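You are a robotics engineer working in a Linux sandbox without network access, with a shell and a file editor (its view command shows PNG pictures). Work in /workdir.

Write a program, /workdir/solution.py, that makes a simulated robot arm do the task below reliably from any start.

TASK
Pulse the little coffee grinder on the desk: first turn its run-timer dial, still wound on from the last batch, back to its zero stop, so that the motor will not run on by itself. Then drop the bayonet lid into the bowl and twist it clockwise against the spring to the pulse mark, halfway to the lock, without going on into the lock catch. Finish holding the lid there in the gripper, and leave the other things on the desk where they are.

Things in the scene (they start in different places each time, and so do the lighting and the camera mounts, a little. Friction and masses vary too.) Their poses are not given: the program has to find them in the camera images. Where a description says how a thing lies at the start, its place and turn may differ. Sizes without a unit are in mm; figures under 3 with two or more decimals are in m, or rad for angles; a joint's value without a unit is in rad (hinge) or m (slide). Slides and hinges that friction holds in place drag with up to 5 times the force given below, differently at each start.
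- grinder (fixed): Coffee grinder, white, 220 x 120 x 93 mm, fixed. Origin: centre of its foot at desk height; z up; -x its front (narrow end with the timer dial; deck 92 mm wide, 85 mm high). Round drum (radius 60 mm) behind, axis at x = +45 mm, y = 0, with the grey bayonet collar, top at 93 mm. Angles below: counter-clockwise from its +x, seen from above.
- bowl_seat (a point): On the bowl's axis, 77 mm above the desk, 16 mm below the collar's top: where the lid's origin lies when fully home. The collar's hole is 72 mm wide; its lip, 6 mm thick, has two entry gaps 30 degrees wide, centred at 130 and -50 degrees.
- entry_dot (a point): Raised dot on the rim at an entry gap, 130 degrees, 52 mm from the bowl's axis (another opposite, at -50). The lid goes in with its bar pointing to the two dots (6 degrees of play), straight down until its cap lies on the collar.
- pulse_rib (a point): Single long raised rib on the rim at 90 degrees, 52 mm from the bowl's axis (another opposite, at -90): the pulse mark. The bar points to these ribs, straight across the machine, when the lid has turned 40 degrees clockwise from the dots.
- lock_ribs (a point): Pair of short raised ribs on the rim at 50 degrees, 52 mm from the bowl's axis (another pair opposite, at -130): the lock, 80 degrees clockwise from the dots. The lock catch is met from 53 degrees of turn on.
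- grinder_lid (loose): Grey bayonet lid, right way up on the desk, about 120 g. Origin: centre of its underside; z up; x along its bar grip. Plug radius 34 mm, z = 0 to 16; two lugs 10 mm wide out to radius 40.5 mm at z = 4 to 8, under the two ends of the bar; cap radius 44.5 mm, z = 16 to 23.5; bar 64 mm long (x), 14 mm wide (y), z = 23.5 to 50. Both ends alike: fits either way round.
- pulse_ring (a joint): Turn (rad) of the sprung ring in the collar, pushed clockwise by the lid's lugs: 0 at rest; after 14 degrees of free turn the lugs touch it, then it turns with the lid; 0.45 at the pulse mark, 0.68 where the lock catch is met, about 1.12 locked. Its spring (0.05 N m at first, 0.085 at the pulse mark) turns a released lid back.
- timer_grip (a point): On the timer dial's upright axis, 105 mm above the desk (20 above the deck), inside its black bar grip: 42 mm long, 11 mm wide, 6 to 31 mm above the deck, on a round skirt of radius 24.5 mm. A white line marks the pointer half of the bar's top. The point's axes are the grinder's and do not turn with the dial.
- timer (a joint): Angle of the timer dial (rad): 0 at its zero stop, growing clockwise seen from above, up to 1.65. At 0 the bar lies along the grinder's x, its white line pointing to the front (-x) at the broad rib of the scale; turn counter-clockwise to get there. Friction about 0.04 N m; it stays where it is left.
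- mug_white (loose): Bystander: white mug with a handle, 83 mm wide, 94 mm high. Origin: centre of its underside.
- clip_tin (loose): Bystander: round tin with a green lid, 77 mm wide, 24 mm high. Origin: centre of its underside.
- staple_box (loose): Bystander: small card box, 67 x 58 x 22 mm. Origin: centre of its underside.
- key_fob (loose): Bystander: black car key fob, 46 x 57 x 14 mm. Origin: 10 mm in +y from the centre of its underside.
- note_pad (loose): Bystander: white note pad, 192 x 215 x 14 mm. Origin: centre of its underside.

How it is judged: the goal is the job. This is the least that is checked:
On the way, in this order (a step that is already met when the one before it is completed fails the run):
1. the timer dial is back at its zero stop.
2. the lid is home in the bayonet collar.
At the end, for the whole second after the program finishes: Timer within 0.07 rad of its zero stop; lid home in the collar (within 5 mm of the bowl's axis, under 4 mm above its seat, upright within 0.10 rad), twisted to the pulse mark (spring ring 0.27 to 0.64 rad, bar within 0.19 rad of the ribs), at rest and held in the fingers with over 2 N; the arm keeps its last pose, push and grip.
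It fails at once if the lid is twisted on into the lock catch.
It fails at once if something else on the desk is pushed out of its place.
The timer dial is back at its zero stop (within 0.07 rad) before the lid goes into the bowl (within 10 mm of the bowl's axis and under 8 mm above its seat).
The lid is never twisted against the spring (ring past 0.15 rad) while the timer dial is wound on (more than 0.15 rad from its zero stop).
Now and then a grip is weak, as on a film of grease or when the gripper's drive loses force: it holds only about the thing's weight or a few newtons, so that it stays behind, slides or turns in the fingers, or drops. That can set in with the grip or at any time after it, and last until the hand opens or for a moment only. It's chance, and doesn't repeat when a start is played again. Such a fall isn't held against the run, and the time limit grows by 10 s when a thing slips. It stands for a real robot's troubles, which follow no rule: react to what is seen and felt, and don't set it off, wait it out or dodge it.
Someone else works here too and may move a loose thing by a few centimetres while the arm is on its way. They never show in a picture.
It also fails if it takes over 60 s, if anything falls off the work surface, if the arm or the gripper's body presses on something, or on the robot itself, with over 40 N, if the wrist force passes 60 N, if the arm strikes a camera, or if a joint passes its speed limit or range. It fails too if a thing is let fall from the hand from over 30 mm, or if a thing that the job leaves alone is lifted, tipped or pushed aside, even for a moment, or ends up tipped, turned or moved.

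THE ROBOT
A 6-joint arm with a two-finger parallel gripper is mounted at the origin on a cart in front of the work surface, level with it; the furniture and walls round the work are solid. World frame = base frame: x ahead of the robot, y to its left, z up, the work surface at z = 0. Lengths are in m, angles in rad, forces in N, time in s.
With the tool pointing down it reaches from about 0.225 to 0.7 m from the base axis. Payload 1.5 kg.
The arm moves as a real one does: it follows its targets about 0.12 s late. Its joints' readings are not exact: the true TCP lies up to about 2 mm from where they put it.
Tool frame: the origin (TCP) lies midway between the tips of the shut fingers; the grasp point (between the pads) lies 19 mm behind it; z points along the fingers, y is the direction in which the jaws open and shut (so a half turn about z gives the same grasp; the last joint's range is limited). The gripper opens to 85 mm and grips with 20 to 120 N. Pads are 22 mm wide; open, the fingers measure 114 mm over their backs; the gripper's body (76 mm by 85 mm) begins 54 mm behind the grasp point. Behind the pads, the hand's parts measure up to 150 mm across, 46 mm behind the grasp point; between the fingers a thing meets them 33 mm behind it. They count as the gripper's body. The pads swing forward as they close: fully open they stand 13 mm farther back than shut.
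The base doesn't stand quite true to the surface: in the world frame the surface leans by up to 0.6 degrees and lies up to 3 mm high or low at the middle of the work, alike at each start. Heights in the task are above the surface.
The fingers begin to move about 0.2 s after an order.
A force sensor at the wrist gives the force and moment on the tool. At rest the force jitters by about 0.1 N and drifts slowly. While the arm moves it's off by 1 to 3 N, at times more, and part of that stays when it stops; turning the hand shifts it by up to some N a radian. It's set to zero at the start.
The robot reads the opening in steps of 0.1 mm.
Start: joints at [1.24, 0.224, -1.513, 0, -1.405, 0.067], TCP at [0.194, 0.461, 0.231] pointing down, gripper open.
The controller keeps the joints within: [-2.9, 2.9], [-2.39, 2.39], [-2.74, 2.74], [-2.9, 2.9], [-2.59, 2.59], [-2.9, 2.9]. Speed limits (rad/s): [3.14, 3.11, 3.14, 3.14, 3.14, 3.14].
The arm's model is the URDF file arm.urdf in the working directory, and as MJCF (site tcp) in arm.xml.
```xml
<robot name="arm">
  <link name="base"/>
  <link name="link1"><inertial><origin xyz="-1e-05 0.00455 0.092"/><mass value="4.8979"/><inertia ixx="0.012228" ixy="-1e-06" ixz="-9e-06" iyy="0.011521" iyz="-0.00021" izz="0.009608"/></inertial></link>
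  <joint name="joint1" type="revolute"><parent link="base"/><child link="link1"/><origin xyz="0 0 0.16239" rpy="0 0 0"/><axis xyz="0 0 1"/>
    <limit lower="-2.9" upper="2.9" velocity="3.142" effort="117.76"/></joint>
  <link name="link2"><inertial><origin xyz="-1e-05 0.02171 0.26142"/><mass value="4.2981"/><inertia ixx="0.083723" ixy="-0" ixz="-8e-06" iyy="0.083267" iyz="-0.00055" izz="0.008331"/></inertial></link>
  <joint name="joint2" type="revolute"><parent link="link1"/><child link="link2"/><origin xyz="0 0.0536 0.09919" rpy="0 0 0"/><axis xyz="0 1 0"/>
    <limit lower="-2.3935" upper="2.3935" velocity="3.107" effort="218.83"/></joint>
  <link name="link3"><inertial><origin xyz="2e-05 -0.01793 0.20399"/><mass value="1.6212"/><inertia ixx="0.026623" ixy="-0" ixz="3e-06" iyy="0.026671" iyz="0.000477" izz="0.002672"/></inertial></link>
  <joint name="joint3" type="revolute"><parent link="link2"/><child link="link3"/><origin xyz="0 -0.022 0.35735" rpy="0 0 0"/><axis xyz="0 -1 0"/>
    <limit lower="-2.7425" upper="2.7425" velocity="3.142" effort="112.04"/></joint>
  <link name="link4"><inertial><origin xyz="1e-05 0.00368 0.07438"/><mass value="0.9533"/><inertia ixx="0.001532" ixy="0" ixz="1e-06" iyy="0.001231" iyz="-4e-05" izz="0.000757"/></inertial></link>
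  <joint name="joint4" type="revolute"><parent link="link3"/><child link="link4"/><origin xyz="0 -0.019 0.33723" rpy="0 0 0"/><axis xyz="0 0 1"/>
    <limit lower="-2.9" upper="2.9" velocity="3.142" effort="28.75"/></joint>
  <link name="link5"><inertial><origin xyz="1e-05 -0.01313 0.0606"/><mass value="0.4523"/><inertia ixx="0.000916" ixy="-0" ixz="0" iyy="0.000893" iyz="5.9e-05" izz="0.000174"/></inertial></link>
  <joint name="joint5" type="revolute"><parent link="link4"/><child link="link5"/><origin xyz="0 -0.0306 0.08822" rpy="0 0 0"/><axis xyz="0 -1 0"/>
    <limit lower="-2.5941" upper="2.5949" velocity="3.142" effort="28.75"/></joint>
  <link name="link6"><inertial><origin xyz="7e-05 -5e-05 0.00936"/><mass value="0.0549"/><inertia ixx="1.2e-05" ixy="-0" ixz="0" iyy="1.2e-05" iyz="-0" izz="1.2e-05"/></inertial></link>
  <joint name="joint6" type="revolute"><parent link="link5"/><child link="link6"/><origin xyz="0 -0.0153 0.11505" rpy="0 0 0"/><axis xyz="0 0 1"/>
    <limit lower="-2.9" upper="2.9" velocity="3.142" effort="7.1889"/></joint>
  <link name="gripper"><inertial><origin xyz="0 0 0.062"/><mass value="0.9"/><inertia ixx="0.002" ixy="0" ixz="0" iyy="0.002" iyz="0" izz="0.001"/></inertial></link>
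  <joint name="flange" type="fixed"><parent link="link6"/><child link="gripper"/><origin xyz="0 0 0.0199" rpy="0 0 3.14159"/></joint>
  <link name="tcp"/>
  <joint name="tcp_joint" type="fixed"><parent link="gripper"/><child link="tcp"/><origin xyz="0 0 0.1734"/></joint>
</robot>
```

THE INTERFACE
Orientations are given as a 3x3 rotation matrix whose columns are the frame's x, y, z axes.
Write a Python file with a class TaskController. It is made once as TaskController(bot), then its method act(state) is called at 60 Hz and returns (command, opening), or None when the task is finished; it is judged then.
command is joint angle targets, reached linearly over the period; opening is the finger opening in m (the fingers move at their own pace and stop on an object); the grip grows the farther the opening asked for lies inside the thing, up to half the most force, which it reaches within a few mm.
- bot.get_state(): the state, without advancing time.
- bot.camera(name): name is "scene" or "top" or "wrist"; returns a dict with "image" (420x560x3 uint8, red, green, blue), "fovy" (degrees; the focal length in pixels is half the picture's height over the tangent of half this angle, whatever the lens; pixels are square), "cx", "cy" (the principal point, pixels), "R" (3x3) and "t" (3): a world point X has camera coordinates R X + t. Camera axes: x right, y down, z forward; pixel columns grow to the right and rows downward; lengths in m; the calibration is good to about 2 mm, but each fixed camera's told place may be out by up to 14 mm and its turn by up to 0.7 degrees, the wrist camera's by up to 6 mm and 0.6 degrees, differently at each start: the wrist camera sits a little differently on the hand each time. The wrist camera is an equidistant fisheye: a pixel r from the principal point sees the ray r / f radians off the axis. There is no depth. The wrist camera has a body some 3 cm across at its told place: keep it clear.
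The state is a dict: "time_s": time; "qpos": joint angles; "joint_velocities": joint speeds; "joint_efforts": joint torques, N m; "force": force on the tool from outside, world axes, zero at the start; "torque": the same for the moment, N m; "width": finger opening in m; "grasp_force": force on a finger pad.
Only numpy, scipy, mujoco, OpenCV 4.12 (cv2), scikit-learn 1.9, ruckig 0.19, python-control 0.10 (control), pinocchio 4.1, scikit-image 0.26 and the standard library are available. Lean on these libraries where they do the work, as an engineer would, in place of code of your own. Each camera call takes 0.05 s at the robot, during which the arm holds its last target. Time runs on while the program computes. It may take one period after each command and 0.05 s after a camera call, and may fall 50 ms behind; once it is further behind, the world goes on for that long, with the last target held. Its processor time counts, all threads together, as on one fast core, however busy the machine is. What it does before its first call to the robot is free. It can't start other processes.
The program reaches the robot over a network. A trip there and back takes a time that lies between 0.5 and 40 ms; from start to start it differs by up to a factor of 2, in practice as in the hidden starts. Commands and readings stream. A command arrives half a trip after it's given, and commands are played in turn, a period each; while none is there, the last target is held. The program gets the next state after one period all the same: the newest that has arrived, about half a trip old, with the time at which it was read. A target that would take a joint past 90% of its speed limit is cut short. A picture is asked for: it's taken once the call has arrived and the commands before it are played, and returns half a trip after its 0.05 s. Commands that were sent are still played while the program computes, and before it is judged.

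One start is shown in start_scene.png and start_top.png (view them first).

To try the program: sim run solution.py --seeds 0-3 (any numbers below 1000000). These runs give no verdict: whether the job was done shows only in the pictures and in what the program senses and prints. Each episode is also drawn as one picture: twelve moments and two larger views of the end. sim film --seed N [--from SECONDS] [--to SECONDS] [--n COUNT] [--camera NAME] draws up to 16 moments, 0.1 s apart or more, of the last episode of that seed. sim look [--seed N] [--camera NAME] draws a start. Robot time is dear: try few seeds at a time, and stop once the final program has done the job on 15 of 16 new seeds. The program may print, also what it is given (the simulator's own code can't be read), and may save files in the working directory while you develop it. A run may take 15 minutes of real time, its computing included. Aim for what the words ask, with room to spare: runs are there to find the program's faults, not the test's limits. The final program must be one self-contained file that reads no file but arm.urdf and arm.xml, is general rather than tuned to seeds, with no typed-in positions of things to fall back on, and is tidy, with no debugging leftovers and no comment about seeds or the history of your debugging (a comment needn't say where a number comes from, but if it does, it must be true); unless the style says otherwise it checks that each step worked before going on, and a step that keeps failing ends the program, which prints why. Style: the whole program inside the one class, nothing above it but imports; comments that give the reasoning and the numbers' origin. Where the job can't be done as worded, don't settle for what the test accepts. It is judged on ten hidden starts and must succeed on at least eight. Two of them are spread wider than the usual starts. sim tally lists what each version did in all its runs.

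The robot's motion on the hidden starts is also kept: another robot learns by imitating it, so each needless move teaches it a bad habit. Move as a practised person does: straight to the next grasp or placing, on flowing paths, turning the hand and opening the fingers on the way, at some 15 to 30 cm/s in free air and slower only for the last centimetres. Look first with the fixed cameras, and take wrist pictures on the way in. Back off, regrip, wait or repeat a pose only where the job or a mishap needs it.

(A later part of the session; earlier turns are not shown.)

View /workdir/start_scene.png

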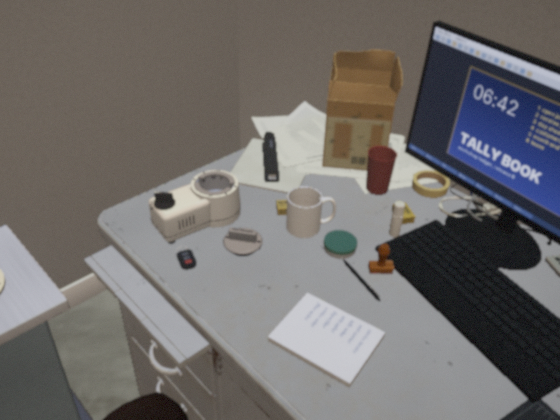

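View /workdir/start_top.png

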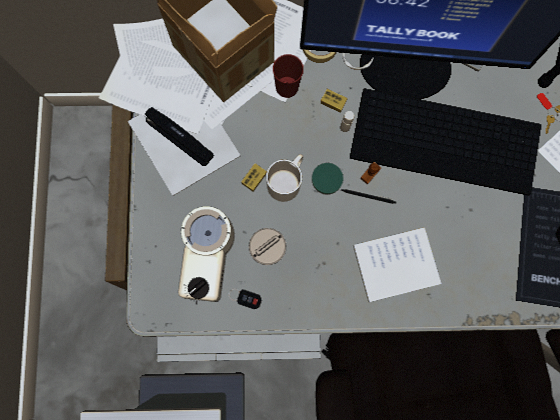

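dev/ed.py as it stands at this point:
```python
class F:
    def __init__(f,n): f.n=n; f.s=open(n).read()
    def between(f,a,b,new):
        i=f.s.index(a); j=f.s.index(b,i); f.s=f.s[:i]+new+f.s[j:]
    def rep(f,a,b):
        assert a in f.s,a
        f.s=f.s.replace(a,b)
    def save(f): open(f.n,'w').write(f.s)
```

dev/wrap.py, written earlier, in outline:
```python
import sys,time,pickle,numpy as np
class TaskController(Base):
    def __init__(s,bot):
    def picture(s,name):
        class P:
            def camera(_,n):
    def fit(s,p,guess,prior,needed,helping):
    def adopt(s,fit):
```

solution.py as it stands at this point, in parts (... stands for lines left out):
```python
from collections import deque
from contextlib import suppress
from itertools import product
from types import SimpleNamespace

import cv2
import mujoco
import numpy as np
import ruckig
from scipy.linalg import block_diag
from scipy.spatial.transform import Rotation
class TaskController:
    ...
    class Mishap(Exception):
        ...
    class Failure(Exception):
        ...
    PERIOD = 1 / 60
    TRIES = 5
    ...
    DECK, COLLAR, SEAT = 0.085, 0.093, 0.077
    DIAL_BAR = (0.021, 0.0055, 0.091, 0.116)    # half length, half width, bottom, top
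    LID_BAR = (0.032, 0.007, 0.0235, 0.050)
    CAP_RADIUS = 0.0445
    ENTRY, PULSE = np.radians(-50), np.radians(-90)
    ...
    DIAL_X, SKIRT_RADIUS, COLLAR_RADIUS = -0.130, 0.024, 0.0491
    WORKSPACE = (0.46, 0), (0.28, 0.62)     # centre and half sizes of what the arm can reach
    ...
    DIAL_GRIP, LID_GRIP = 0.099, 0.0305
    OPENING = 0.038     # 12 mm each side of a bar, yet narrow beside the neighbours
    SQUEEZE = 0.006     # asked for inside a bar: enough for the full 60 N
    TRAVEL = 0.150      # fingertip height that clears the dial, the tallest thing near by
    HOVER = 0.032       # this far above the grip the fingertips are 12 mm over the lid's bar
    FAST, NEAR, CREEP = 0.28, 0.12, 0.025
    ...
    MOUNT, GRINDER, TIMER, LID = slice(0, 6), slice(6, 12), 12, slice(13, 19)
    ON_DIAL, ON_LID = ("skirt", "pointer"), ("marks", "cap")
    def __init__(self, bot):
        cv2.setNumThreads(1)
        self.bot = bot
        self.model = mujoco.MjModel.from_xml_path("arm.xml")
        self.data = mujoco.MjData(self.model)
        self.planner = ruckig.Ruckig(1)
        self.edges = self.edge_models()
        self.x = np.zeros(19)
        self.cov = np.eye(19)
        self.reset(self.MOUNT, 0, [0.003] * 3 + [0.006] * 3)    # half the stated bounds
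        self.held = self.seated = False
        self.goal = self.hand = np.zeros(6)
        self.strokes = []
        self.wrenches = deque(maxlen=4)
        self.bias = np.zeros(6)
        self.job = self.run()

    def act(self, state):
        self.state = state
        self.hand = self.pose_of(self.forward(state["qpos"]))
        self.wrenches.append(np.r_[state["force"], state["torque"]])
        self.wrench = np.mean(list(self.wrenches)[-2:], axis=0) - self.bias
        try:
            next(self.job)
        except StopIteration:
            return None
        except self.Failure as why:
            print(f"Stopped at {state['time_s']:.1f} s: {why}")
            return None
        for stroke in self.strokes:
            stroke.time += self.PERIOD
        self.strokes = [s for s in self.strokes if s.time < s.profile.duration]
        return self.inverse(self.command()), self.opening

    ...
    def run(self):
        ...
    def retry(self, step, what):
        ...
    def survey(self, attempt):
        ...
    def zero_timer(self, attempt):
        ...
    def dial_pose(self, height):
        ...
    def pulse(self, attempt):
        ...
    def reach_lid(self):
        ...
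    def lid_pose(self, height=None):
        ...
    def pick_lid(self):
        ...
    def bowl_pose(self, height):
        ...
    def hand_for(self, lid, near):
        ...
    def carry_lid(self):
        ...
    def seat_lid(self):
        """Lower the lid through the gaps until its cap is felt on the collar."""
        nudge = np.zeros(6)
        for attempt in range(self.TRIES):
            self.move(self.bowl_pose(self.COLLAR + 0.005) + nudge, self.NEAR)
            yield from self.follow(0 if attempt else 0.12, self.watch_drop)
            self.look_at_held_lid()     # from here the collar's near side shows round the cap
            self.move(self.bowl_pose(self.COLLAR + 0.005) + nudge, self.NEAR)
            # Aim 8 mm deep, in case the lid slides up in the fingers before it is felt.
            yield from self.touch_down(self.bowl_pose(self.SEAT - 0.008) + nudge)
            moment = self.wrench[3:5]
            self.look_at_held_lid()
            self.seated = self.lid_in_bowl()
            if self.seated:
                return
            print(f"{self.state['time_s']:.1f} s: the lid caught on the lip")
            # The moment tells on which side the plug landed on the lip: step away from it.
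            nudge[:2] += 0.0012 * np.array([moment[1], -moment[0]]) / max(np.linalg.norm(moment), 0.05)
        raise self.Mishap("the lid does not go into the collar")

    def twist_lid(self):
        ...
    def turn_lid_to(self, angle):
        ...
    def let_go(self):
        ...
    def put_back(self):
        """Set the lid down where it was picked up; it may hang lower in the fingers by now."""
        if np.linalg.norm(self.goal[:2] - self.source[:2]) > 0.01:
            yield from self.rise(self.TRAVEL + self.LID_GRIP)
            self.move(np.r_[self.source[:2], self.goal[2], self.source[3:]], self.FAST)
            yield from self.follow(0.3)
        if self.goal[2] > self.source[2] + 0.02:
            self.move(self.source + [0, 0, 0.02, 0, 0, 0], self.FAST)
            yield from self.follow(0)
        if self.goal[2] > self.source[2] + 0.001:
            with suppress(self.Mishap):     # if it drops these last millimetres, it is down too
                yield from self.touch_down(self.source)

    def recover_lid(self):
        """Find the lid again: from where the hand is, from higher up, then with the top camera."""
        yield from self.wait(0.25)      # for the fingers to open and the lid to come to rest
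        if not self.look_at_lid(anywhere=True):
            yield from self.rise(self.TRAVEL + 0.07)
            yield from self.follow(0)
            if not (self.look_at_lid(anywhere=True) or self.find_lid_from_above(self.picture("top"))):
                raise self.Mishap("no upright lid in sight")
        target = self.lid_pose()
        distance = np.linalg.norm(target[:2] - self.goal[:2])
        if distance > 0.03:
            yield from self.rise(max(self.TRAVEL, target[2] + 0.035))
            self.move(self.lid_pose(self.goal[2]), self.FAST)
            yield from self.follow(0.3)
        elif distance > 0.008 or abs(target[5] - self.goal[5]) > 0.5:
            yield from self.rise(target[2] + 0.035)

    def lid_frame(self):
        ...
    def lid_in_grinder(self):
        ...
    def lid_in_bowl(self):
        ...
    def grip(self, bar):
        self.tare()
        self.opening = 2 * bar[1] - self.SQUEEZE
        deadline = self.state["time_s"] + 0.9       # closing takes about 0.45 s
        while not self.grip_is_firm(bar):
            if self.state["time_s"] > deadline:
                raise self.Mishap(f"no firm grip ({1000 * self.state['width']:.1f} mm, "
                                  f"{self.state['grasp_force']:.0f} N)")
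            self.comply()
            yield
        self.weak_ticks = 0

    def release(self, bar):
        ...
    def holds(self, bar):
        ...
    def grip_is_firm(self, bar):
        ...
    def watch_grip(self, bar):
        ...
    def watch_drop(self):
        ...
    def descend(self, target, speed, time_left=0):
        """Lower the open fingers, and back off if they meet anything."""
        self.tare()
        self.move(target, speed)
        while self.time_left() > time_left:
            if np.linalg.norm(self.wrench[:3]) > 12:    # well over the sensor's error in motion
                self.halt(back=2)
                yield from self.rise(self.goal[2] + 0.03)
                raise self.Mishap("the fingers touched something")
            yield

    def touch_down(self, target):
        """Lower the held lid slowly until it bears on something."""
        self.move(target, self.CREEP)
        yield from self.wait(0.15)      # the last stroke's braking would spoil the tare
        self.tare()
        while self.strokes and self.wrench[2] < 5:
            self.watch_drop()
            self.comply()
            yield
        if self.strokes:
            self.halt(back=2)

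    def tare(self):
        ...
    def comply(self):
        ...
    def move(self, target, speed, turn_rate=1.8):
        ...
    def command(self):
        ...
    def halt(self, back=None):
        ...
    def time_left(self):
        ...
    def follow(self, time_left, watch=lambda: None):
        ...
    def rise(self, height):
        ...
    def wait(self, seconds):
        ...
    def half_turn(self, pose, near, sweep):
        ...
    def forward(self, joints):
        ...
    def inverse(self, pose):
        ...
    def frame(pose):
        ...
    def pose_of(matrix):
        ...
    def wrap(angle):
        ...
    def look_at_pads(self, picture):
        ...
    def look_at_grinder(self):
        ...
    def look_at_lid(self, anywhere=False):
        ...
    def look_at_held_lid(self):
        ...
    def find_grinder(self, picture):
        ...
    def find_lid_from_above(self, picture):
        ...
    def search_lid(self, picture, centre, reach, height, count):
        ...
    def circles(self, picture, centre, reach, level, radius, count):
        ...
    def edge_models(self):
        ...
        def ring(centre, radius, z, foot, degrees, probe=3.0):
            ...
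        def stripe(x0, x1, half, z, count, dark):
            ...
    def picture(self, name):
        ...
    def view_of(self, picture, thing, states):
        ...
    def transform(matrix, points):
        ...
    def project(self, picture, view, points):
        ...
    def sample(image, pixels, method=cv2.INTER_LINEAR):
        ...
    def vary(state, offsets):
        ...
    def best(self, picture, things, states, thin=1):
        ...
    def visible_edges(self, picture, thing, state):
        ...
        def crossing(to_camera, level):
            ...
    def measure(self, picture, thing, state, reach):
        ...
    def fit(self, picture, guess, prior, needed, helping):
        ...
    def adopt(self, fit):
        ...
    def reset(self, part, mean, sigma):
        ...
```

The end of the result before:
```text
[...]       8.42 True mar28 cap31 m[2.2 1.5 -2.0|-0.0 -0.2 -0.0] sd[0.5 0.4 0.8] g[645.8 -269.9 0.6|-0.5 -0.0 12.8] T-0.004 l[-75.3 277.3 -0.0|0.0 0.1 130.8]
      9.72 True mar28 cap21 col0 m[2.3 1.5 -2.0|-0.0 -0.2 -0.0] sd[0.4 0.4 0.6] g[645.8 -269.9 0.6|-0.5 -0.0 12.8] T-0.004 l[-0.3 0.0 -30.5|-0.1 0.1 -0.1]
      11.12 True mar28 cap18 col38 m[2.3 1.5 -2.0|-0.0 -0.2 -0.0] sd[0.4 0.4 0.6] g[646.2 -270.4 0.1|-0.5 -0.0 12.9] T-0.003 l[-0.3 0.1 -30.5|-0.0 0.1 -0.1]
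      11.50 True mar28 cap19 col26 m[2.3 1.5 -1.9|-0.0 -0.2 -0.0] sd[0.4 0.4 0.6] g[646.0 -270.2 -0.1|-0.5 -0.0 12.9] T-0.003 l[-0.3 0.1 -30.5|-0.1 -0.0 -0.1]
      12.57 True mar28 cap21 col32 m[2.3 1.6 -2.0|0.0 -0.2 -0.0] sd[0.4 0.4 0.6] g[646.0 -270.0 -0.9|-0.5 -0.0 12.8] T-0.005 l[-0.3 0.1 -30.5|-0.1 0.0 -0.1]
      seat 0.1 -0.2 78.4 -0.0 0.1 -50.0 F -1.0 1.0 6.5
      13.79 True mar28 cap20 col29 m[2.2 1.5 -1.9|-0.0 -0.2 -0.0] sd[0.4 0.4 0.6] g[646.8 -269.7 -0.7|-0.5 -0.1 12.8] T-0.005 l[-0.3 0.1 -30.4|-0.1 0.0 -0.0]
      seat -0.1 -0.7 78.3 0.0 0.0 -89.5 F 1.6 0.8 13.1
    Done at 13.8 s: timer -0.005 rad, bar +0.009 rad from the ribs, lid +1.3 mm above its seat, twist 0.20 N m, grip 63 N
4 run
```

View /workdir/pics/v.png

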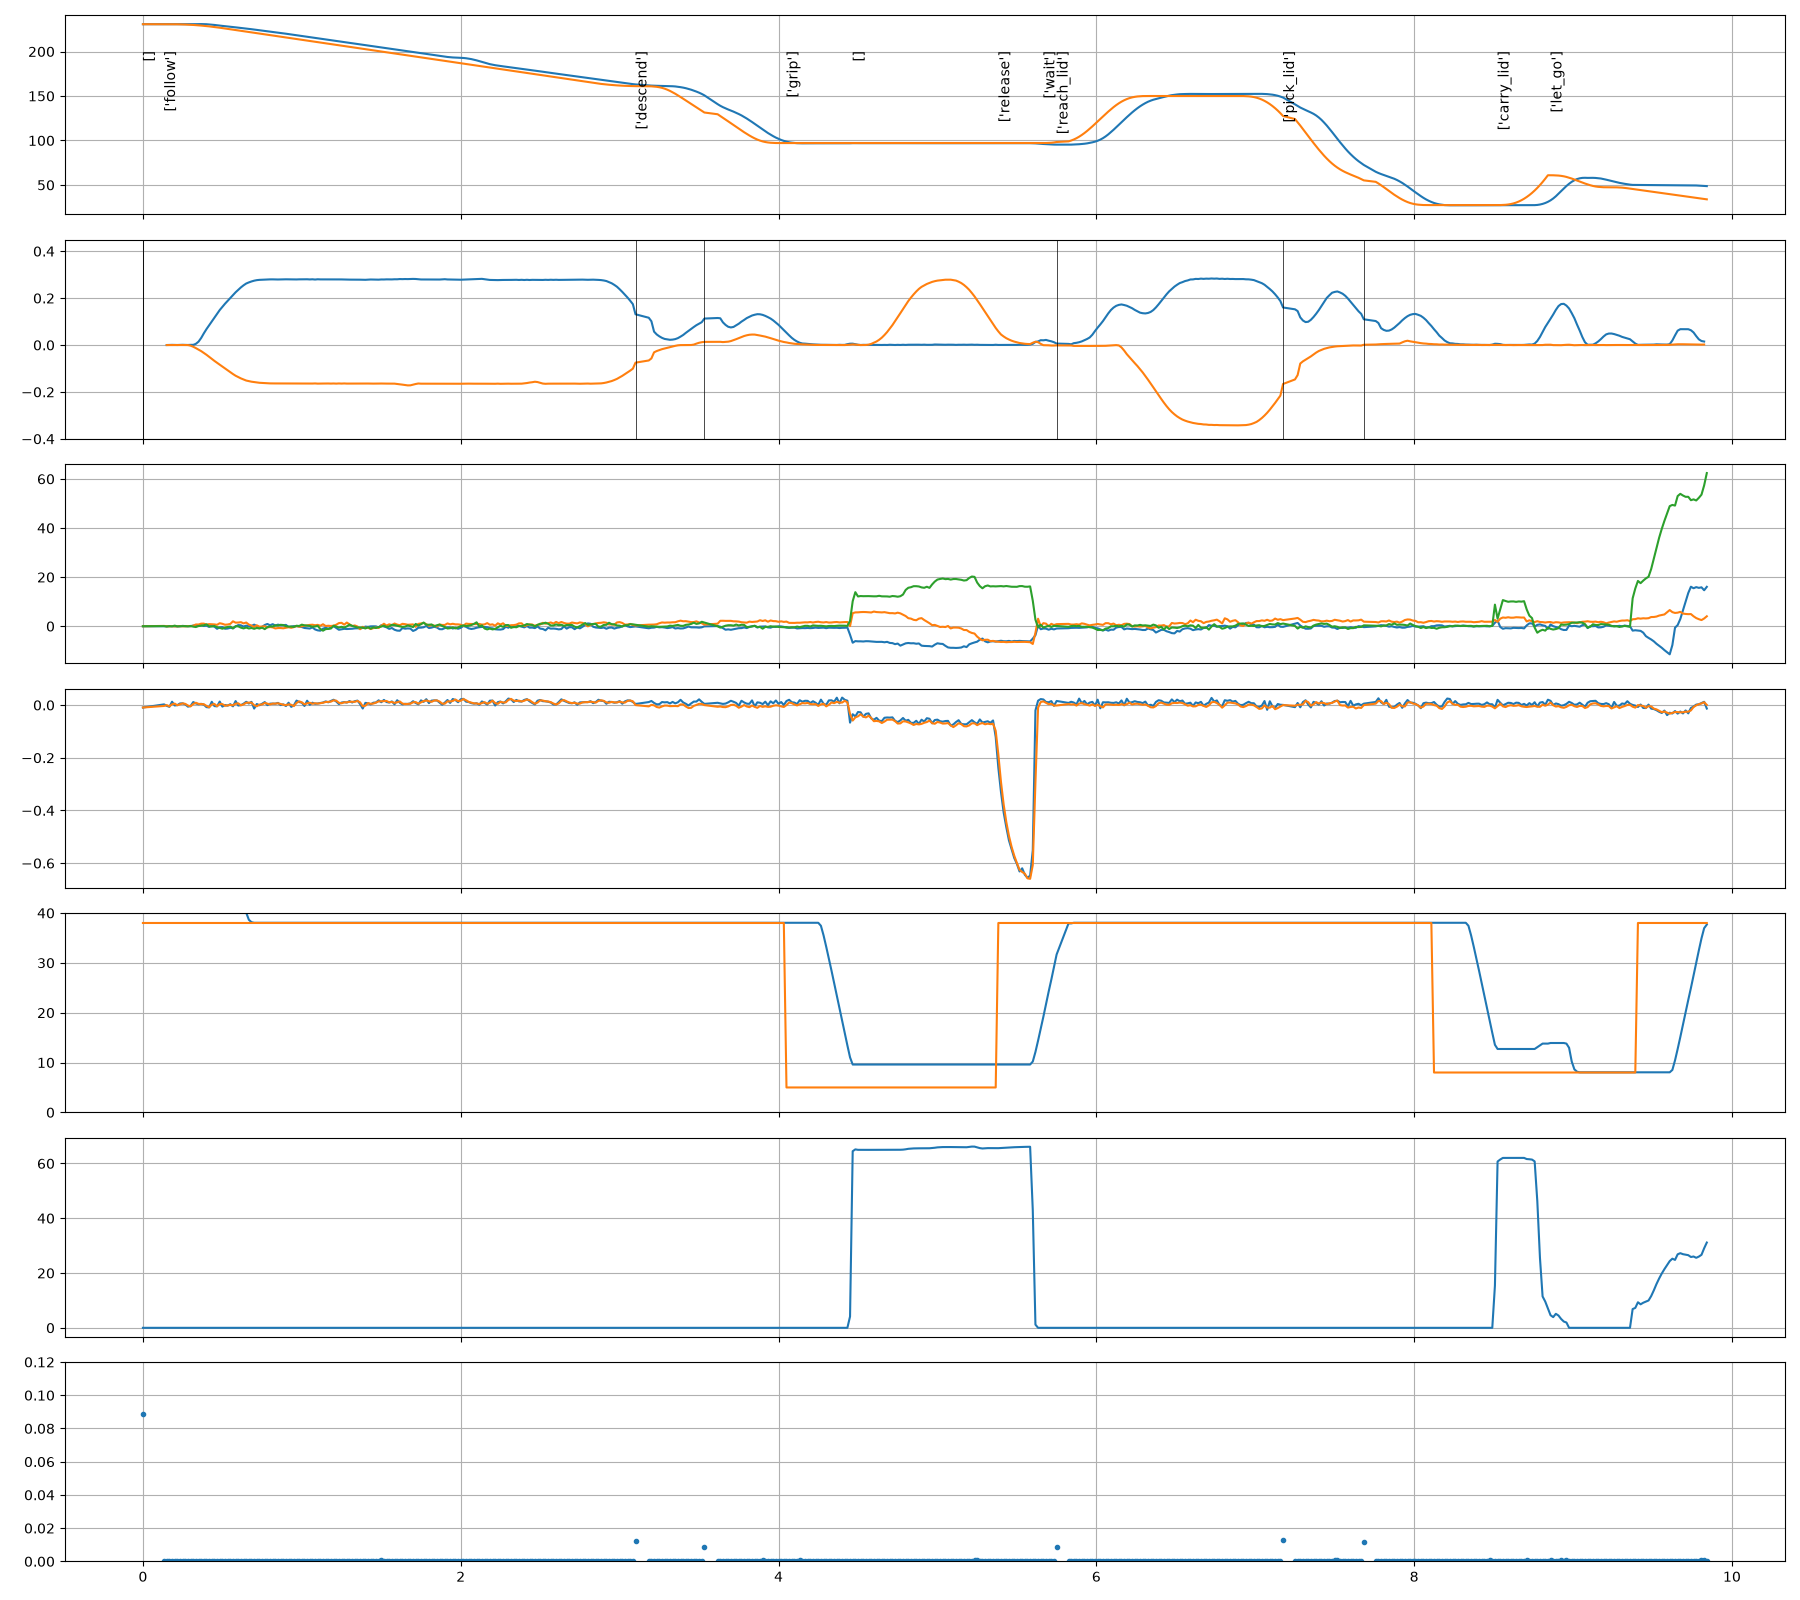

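```bash
cd /workdir; cat > dev/edit6.py <<'E'
from ed import F
f=F('solution.py'); rep=f.rep
f.between('''        """Set the lid down where it was picked up''','''    def recover_lid''','''        """Set the lid down where it was picked up; it may hang lower in the fingers by now."""
        try:
            if np.linalg.norm(self.goal[:2] - self.source[:2]) > 0.01:
                yield from self.rise(self.TRAVEL + self.LID_GRIP)
                self.move(np.r_[self.source[:2], self.goal[2], self.source[3:]], self.FAST)
                yield from self.follow(0.3, self.watch_drop)
            if self.goal[2] > self.source[2] + 0.025:
                self.move(self.source + [0, 0, 0.025, 0, 0, 0], self.FAST)
                yield from self.follow(0, self.watch_drop)
            if self.goal[2] > self.source[2] + 0.001:
                yield from self.touch_down(self.source, self.CREEP)
        except self.Mishap:
            self.halt(back=2)       # it is out of the hand: do not come down on it with shut fingers

''')
rep('from contextlib import suppress\n','')
f.between('    def touch_down(','    def tare(','''    def touch_down(self, target, speed):
        """Lower the held lid slowly; returns whether it came to bear on something."""
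        self.move(target, speed)
        while self.strokes:
            if self.wrench[2] > 6:
                self.halt(back=2)
                return True
            self.watch_drop()
            self.comply()
            yield
        return False

''')
rep('''                yield from self.touch_down(self.source, self.CREEP)''','''                self.tare()
                yield from self.touch_down(self.source, self.CREEP)''')
rep('''            # Aim 8 mm deep, in case the lid slides up in the fingers before it is felt.
            yield from self.touch_down(self.bowl_pose(self.SEAT - 0.008) + nudge)
''','''            self.tare()
            if not (yield from self.touch_down(self.bowl_pose(self.SEAT + 0.002) + nudge, self.CREEP)):
                # Land gently, and aim deep in case the lid slides up in the fingers before it is felt.
                yield from self.touch_down(self.bowl_pose(self.SEAT - 0.008) + nudge, self.CREEP / 2)
''')
rep('''        try:
            next(self.job)
''','''        overloaded, self.overloaded = self.overloaded, np.linalg.norm(state["force"]) > 40
        try:
            if self.overloaded and not overloaded:      # a reflex, well before the wrist's 60 N
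                self.halt(back=slice(3))
                self.job.throw(self.Mishap("the wrist is overloaded"))
            else:
                next(self.job)
''')
rep('self.held = self.seated = False','self.held = self.seated = self.overloaded = False')
f.save()
E
PYTHONPATH=dev python dev/edit6.py
sed -i 's/VERB=1/VERB=0/' dev/wrap.py
cat > dev/mkinj.py <<'E'
import sys
T='''
import sys; sys.path.insert(0,'/workdir/dev')
import wrap,numpy as np
wrap.VERB=%d
class TaskController(wrap.TaskController):
    phase=0; t0=None
    def act(s,st):
        r=super().act(st)
        if r is None: return r
        names=s.log[-1]['names']
        if s.phase==0 and %s:
            s.t0=s.t0 or st['time_s']
            if st['time_s']-s.t0>=%f: s.phase=1; print('inject',st['time_s'])
        if s.phase==1:
            if r[1]>.02: s.phase=2
            else: return r[0], (r[1] if not s.holds(s.LID_BAR if s.held else s.DIAL_BAR) else r[1]+.006+%f)
        return r
'''
for n,c,d,o in [('dial',"names[-1]=='zero_timer'",.1,.006),('twist',"'twist_lid' in names",.2,0.),('seat',"'touch_down' in names",0.,.002),('lift',"'carry_lid' in names",0,.001),('transit',"'carry_lid' in names and np.linalg.norm(s.hand[:2]-s.x[6:8])<.075",0,.002),('early',"'carry_lid' in names and s.hand[2]>.08",0,.002)]:
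    open(f'dev/inj_{n}.py','w').write(T%(n in('seat','transit','early'),c,d,o))
E
python dev/mkinj.py; i=15; for n in dial twist seat lift; do sim run dev/inj_$n.py --seeds $i 2>&1 | cut -c1-170; i=$((i+1)); done
```

```text
seed 15: ran (16.45 s)
  peaks (forces smoothed over 0.04 s; joint_speed as a share of its limit): {'wrist_N': 26.49, 'joint_speed': 0.51}
  printed:
    /workdir/data/run_1799220185611301312.pkl
    inject 4.0917
    4.4 s, turning the timer to zero: the grip has gone weak
      seat 1.0 0.3 78.1 0.0 -0.1 -50.0 F -0.1 0.8 7.0
      seat -0.4 -0.2 78.0 0.1 0.1 -89.5 F 3.3 -1.5 11.5
    Done at 15.1 s: timer -0.021 rad, bar +0.009 rad from the ribs, lid +1.0 mm above its seat, twist 0.21 N m, grip 63 N
seed 15 drawn, picture: /workdir/pics/film_20_15.png
1 run
seed 16: ran (17.82 s)
  peaks (forces smoothed over 0.04 s; joint_speed as a share of its limit): {'wrist_N': 21.68, 'joint_speed': 0.43}; upsets: ['grinder_lid was moved 20 mm at 6.4 s']
  printed:
    /workdir/data/run_1799220202494112488.pkl
      seat 0.2 -0.2 78.0 -0.0 -0.1 -50.0 F -1.5 0.8 8.0
    inject 12.2917
    12.6 s, bringing the lid to the pulse mark: the grip has gone weak
      13.09 False  m[-0.5 2.1 -3.4|-0.2 -0.0 0.2] sd[0.4 0.3 0.6] g[566.2 -85.3 -1.7|-0.5 0.2 16.8] T-0.000 l[6.4 1.1 77.0|-13.8 0.0 116.0]
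      seat -0.4 0.0 77.9 -0.1 0.1 -89.4 F 3.1 1.5 0.2
    Done at 16.4 s: timer -0.000 rad, bar +0.011 rad from the ribs, lid +0.9 mm above its seat, twist 0.11 N m, grip 61 N
seed 16 drawn, picture: /workdir/pics/film_21_16.png
1 run
seed 17: ran (15.48 s, 0.05 s of it while the program computed)
  peaks (forces smoothed over 0.04 s; joint_speed as a share of its limit): {'wrist_N': 21.76, 'joint_speed': 0.43}
  printed:
    /workdir/data/run_1799220218729903670.pkl
      0.00 True pad24 m[-0.8 -3.7 -5.9|-0.1 0.1 0.4] sd[0.7 0.6 0.8] g[0.0 0.0 0.0|0.0 0.0 0.0] T0.000 l[0.0 0.0 0.0|0.0 0.0 0.0]
      2.81 True ski31 poi18 col44 m[-0.8 -3.4 -5.9|0.1 0.2 0.4] sd[0.6 0.5 0.8] g[581.1 -147.3 -0.6|-0.2 -0.2 -4.1] T0.713 l[-83.2 -161.0 0.0|0.0 0.0 158.0]
      3.22 True ski30 poi18 col56 m[-0.8 -3.3 -5.9|0.1 0.2 0.4] sd[0.6 0.5 0.8] g[581.0 -147.3 -0.5|-0.3 -0.3 -4.1] T0.712 l[-83.2 -161.0 0.0|0.0 0.0 158.0]
      5.45 True ski14 poi18 col26 m[-0.5 -3.4 -5.8|0.0 0.0 0.4] sd[0.6 0.4 0.8] g[580.5 -147.8 -0.2|-0.4 -0.1 -4.0] T0.001 l[-83.2 -161.0 0.0|0.0 0.0 158.0]
      6.61 True mar28 cap45 m[-0.6 -3.4 -5.8|0.0 0.1 0.4] sd[0.6 0.4 0.8] g[580.5 -147.8 -0.5|-0.4 -0.1 -4.0] T0.001 l[-82.6 -162.2 -0.0|0.0 0.0 159.2]
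      7.12 True mar28 cap29 m[-0.6 -3.5 -5.8|0.0 0.1 0.4] sd[0.5 0.4 0.8] g[580.5 -147.8 -0.6|-0.4 -0.1 -4.0] T0.000 l[-82.7 -161.8 -0.0|0.1 -0.0 159.1]
      8.42 True mar28 cap21 col0 m[-0.6 -3.5 -5.9|0.0 0.1 0.4] sd[0.4 0.4 0.6] g[580.4 -147.8 -0.7|-0.4 -0.1 -4.0] T0.000 l[-0.1 0.1 -30.3|-0.0 -0.0 0.0]
      9.44 True mar28 cap19 col20 m[-0.6 -3.5 -5.9|0.0 0.1 0.4] sd[0.4 0.4 0.6] g[580.4 -148.1 -0.6|-0.4 -0.1 -4.1] T0.000 l[-0.1 0.1 -30.2|-0.1 -0.0 0.0]
      9.82 True mar28 cap19 col21 m[-0.6 -3.5 -5.9|0.0 0.1 0.4] sd[0.4 0.4 0.6] g[580.6 -148.3 -0.6|-0.4 -0.1 -4.0] T0.000 l[-0.0 0.1 -30.3|-0.1 -0.0 -0.0]
    inject 9.8167
      11.52 True mar24 cap10 col34 m[-0.5 -3.4 -5.9|0.1 0.0 0.4] sd[0.4 0.4 0.6] g[580.7 -148.1 -1.7|-0.5 -0.1 -4.0] T-0.001 l[-0.1 0.1 -36.3|-0.0 -3.8 -0.0]
      seat -0.1 -0.1 66.8 0.0 -3.7 -50.0 F -0.6 0.4 6.4
    11.6 s, bringing the lid to the pulse mark: the grip has gone weak
      12.11 True mar28 cap21 m[-0.5 -3.4 -5.9|0.1 0.0 0.4] sd[0.4 0.4 0.6] g[580.7 -148.1 -1.7|-0.5 -0.1 -4.0] T-0.001 l[-1.1 -1.5 78.6|0.1 -0.2 130.9]
      12.20 True mar28 cap20 m[-0.5 -3.4 -5.9|0.1 0.0 0.4] sd[0.4 0.4 0.6] g[580.7 -148.1 -1.6|-0.5 -0.1 -4.0] T-0.001 l[-1.1 -1.6 78.4|0.1 -0.0 131.0]
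      14.12 True mar28 cap20 col22 m[-0.5 -3.5 -6.3|0.0 0.0 0.4] sd[0.4 0.3 0.6] g[581.4 -147.9 -1.9|-0.5 -0.1 -4.1] T-0.002 l[0.9 0.1 -29.5|0.0 0.0 0.1]
      seat -0.7 -1.8 79.9 -0.0 0.0 -89.4 F 4.8 5.0 -2.1
    Done at 14.1 s: timer -0.002 rad, bar +0.011 rad from the ribs, lid +2.9 mm above its seat, twist 0.15 N m, grip 61 N
seed 17 drawn, picture: /workdir/pics/film_22_17.png
1 run
seed 18: ran (18.6 s)
  peaks (forces smoothed over 0.04 s; joint_speed as a share of its limit): {'wrist_N': 11.48, 'joint_speed': 0.43}; upsets: ['grinder_lid was moved 35 mm at 7.7 s']
  printed:
    /workdir/data/run_1799220238422730836.pkl
    inject 9.5583
    9.8 s, bringing the lid to the pulse mark: the grip has gone weak
      seat 0.4 -0.2 77.5 0.0 0.0 -50.0 F 0.7 1.0 6.6
      seat -0.1 -0.5 77.9 0.0 -0.0 -89.4 F 2.0 -1.6 7.7
    Done at 17.2 s: timer -0.011 rad, bar +0.010 rad from the ribs, lid +0.9 mm above its seat, twist 0.18 N m, grip 62 N
seed 18 drawn, picture: /workdir/pics/film_23_18.png
1 run
```

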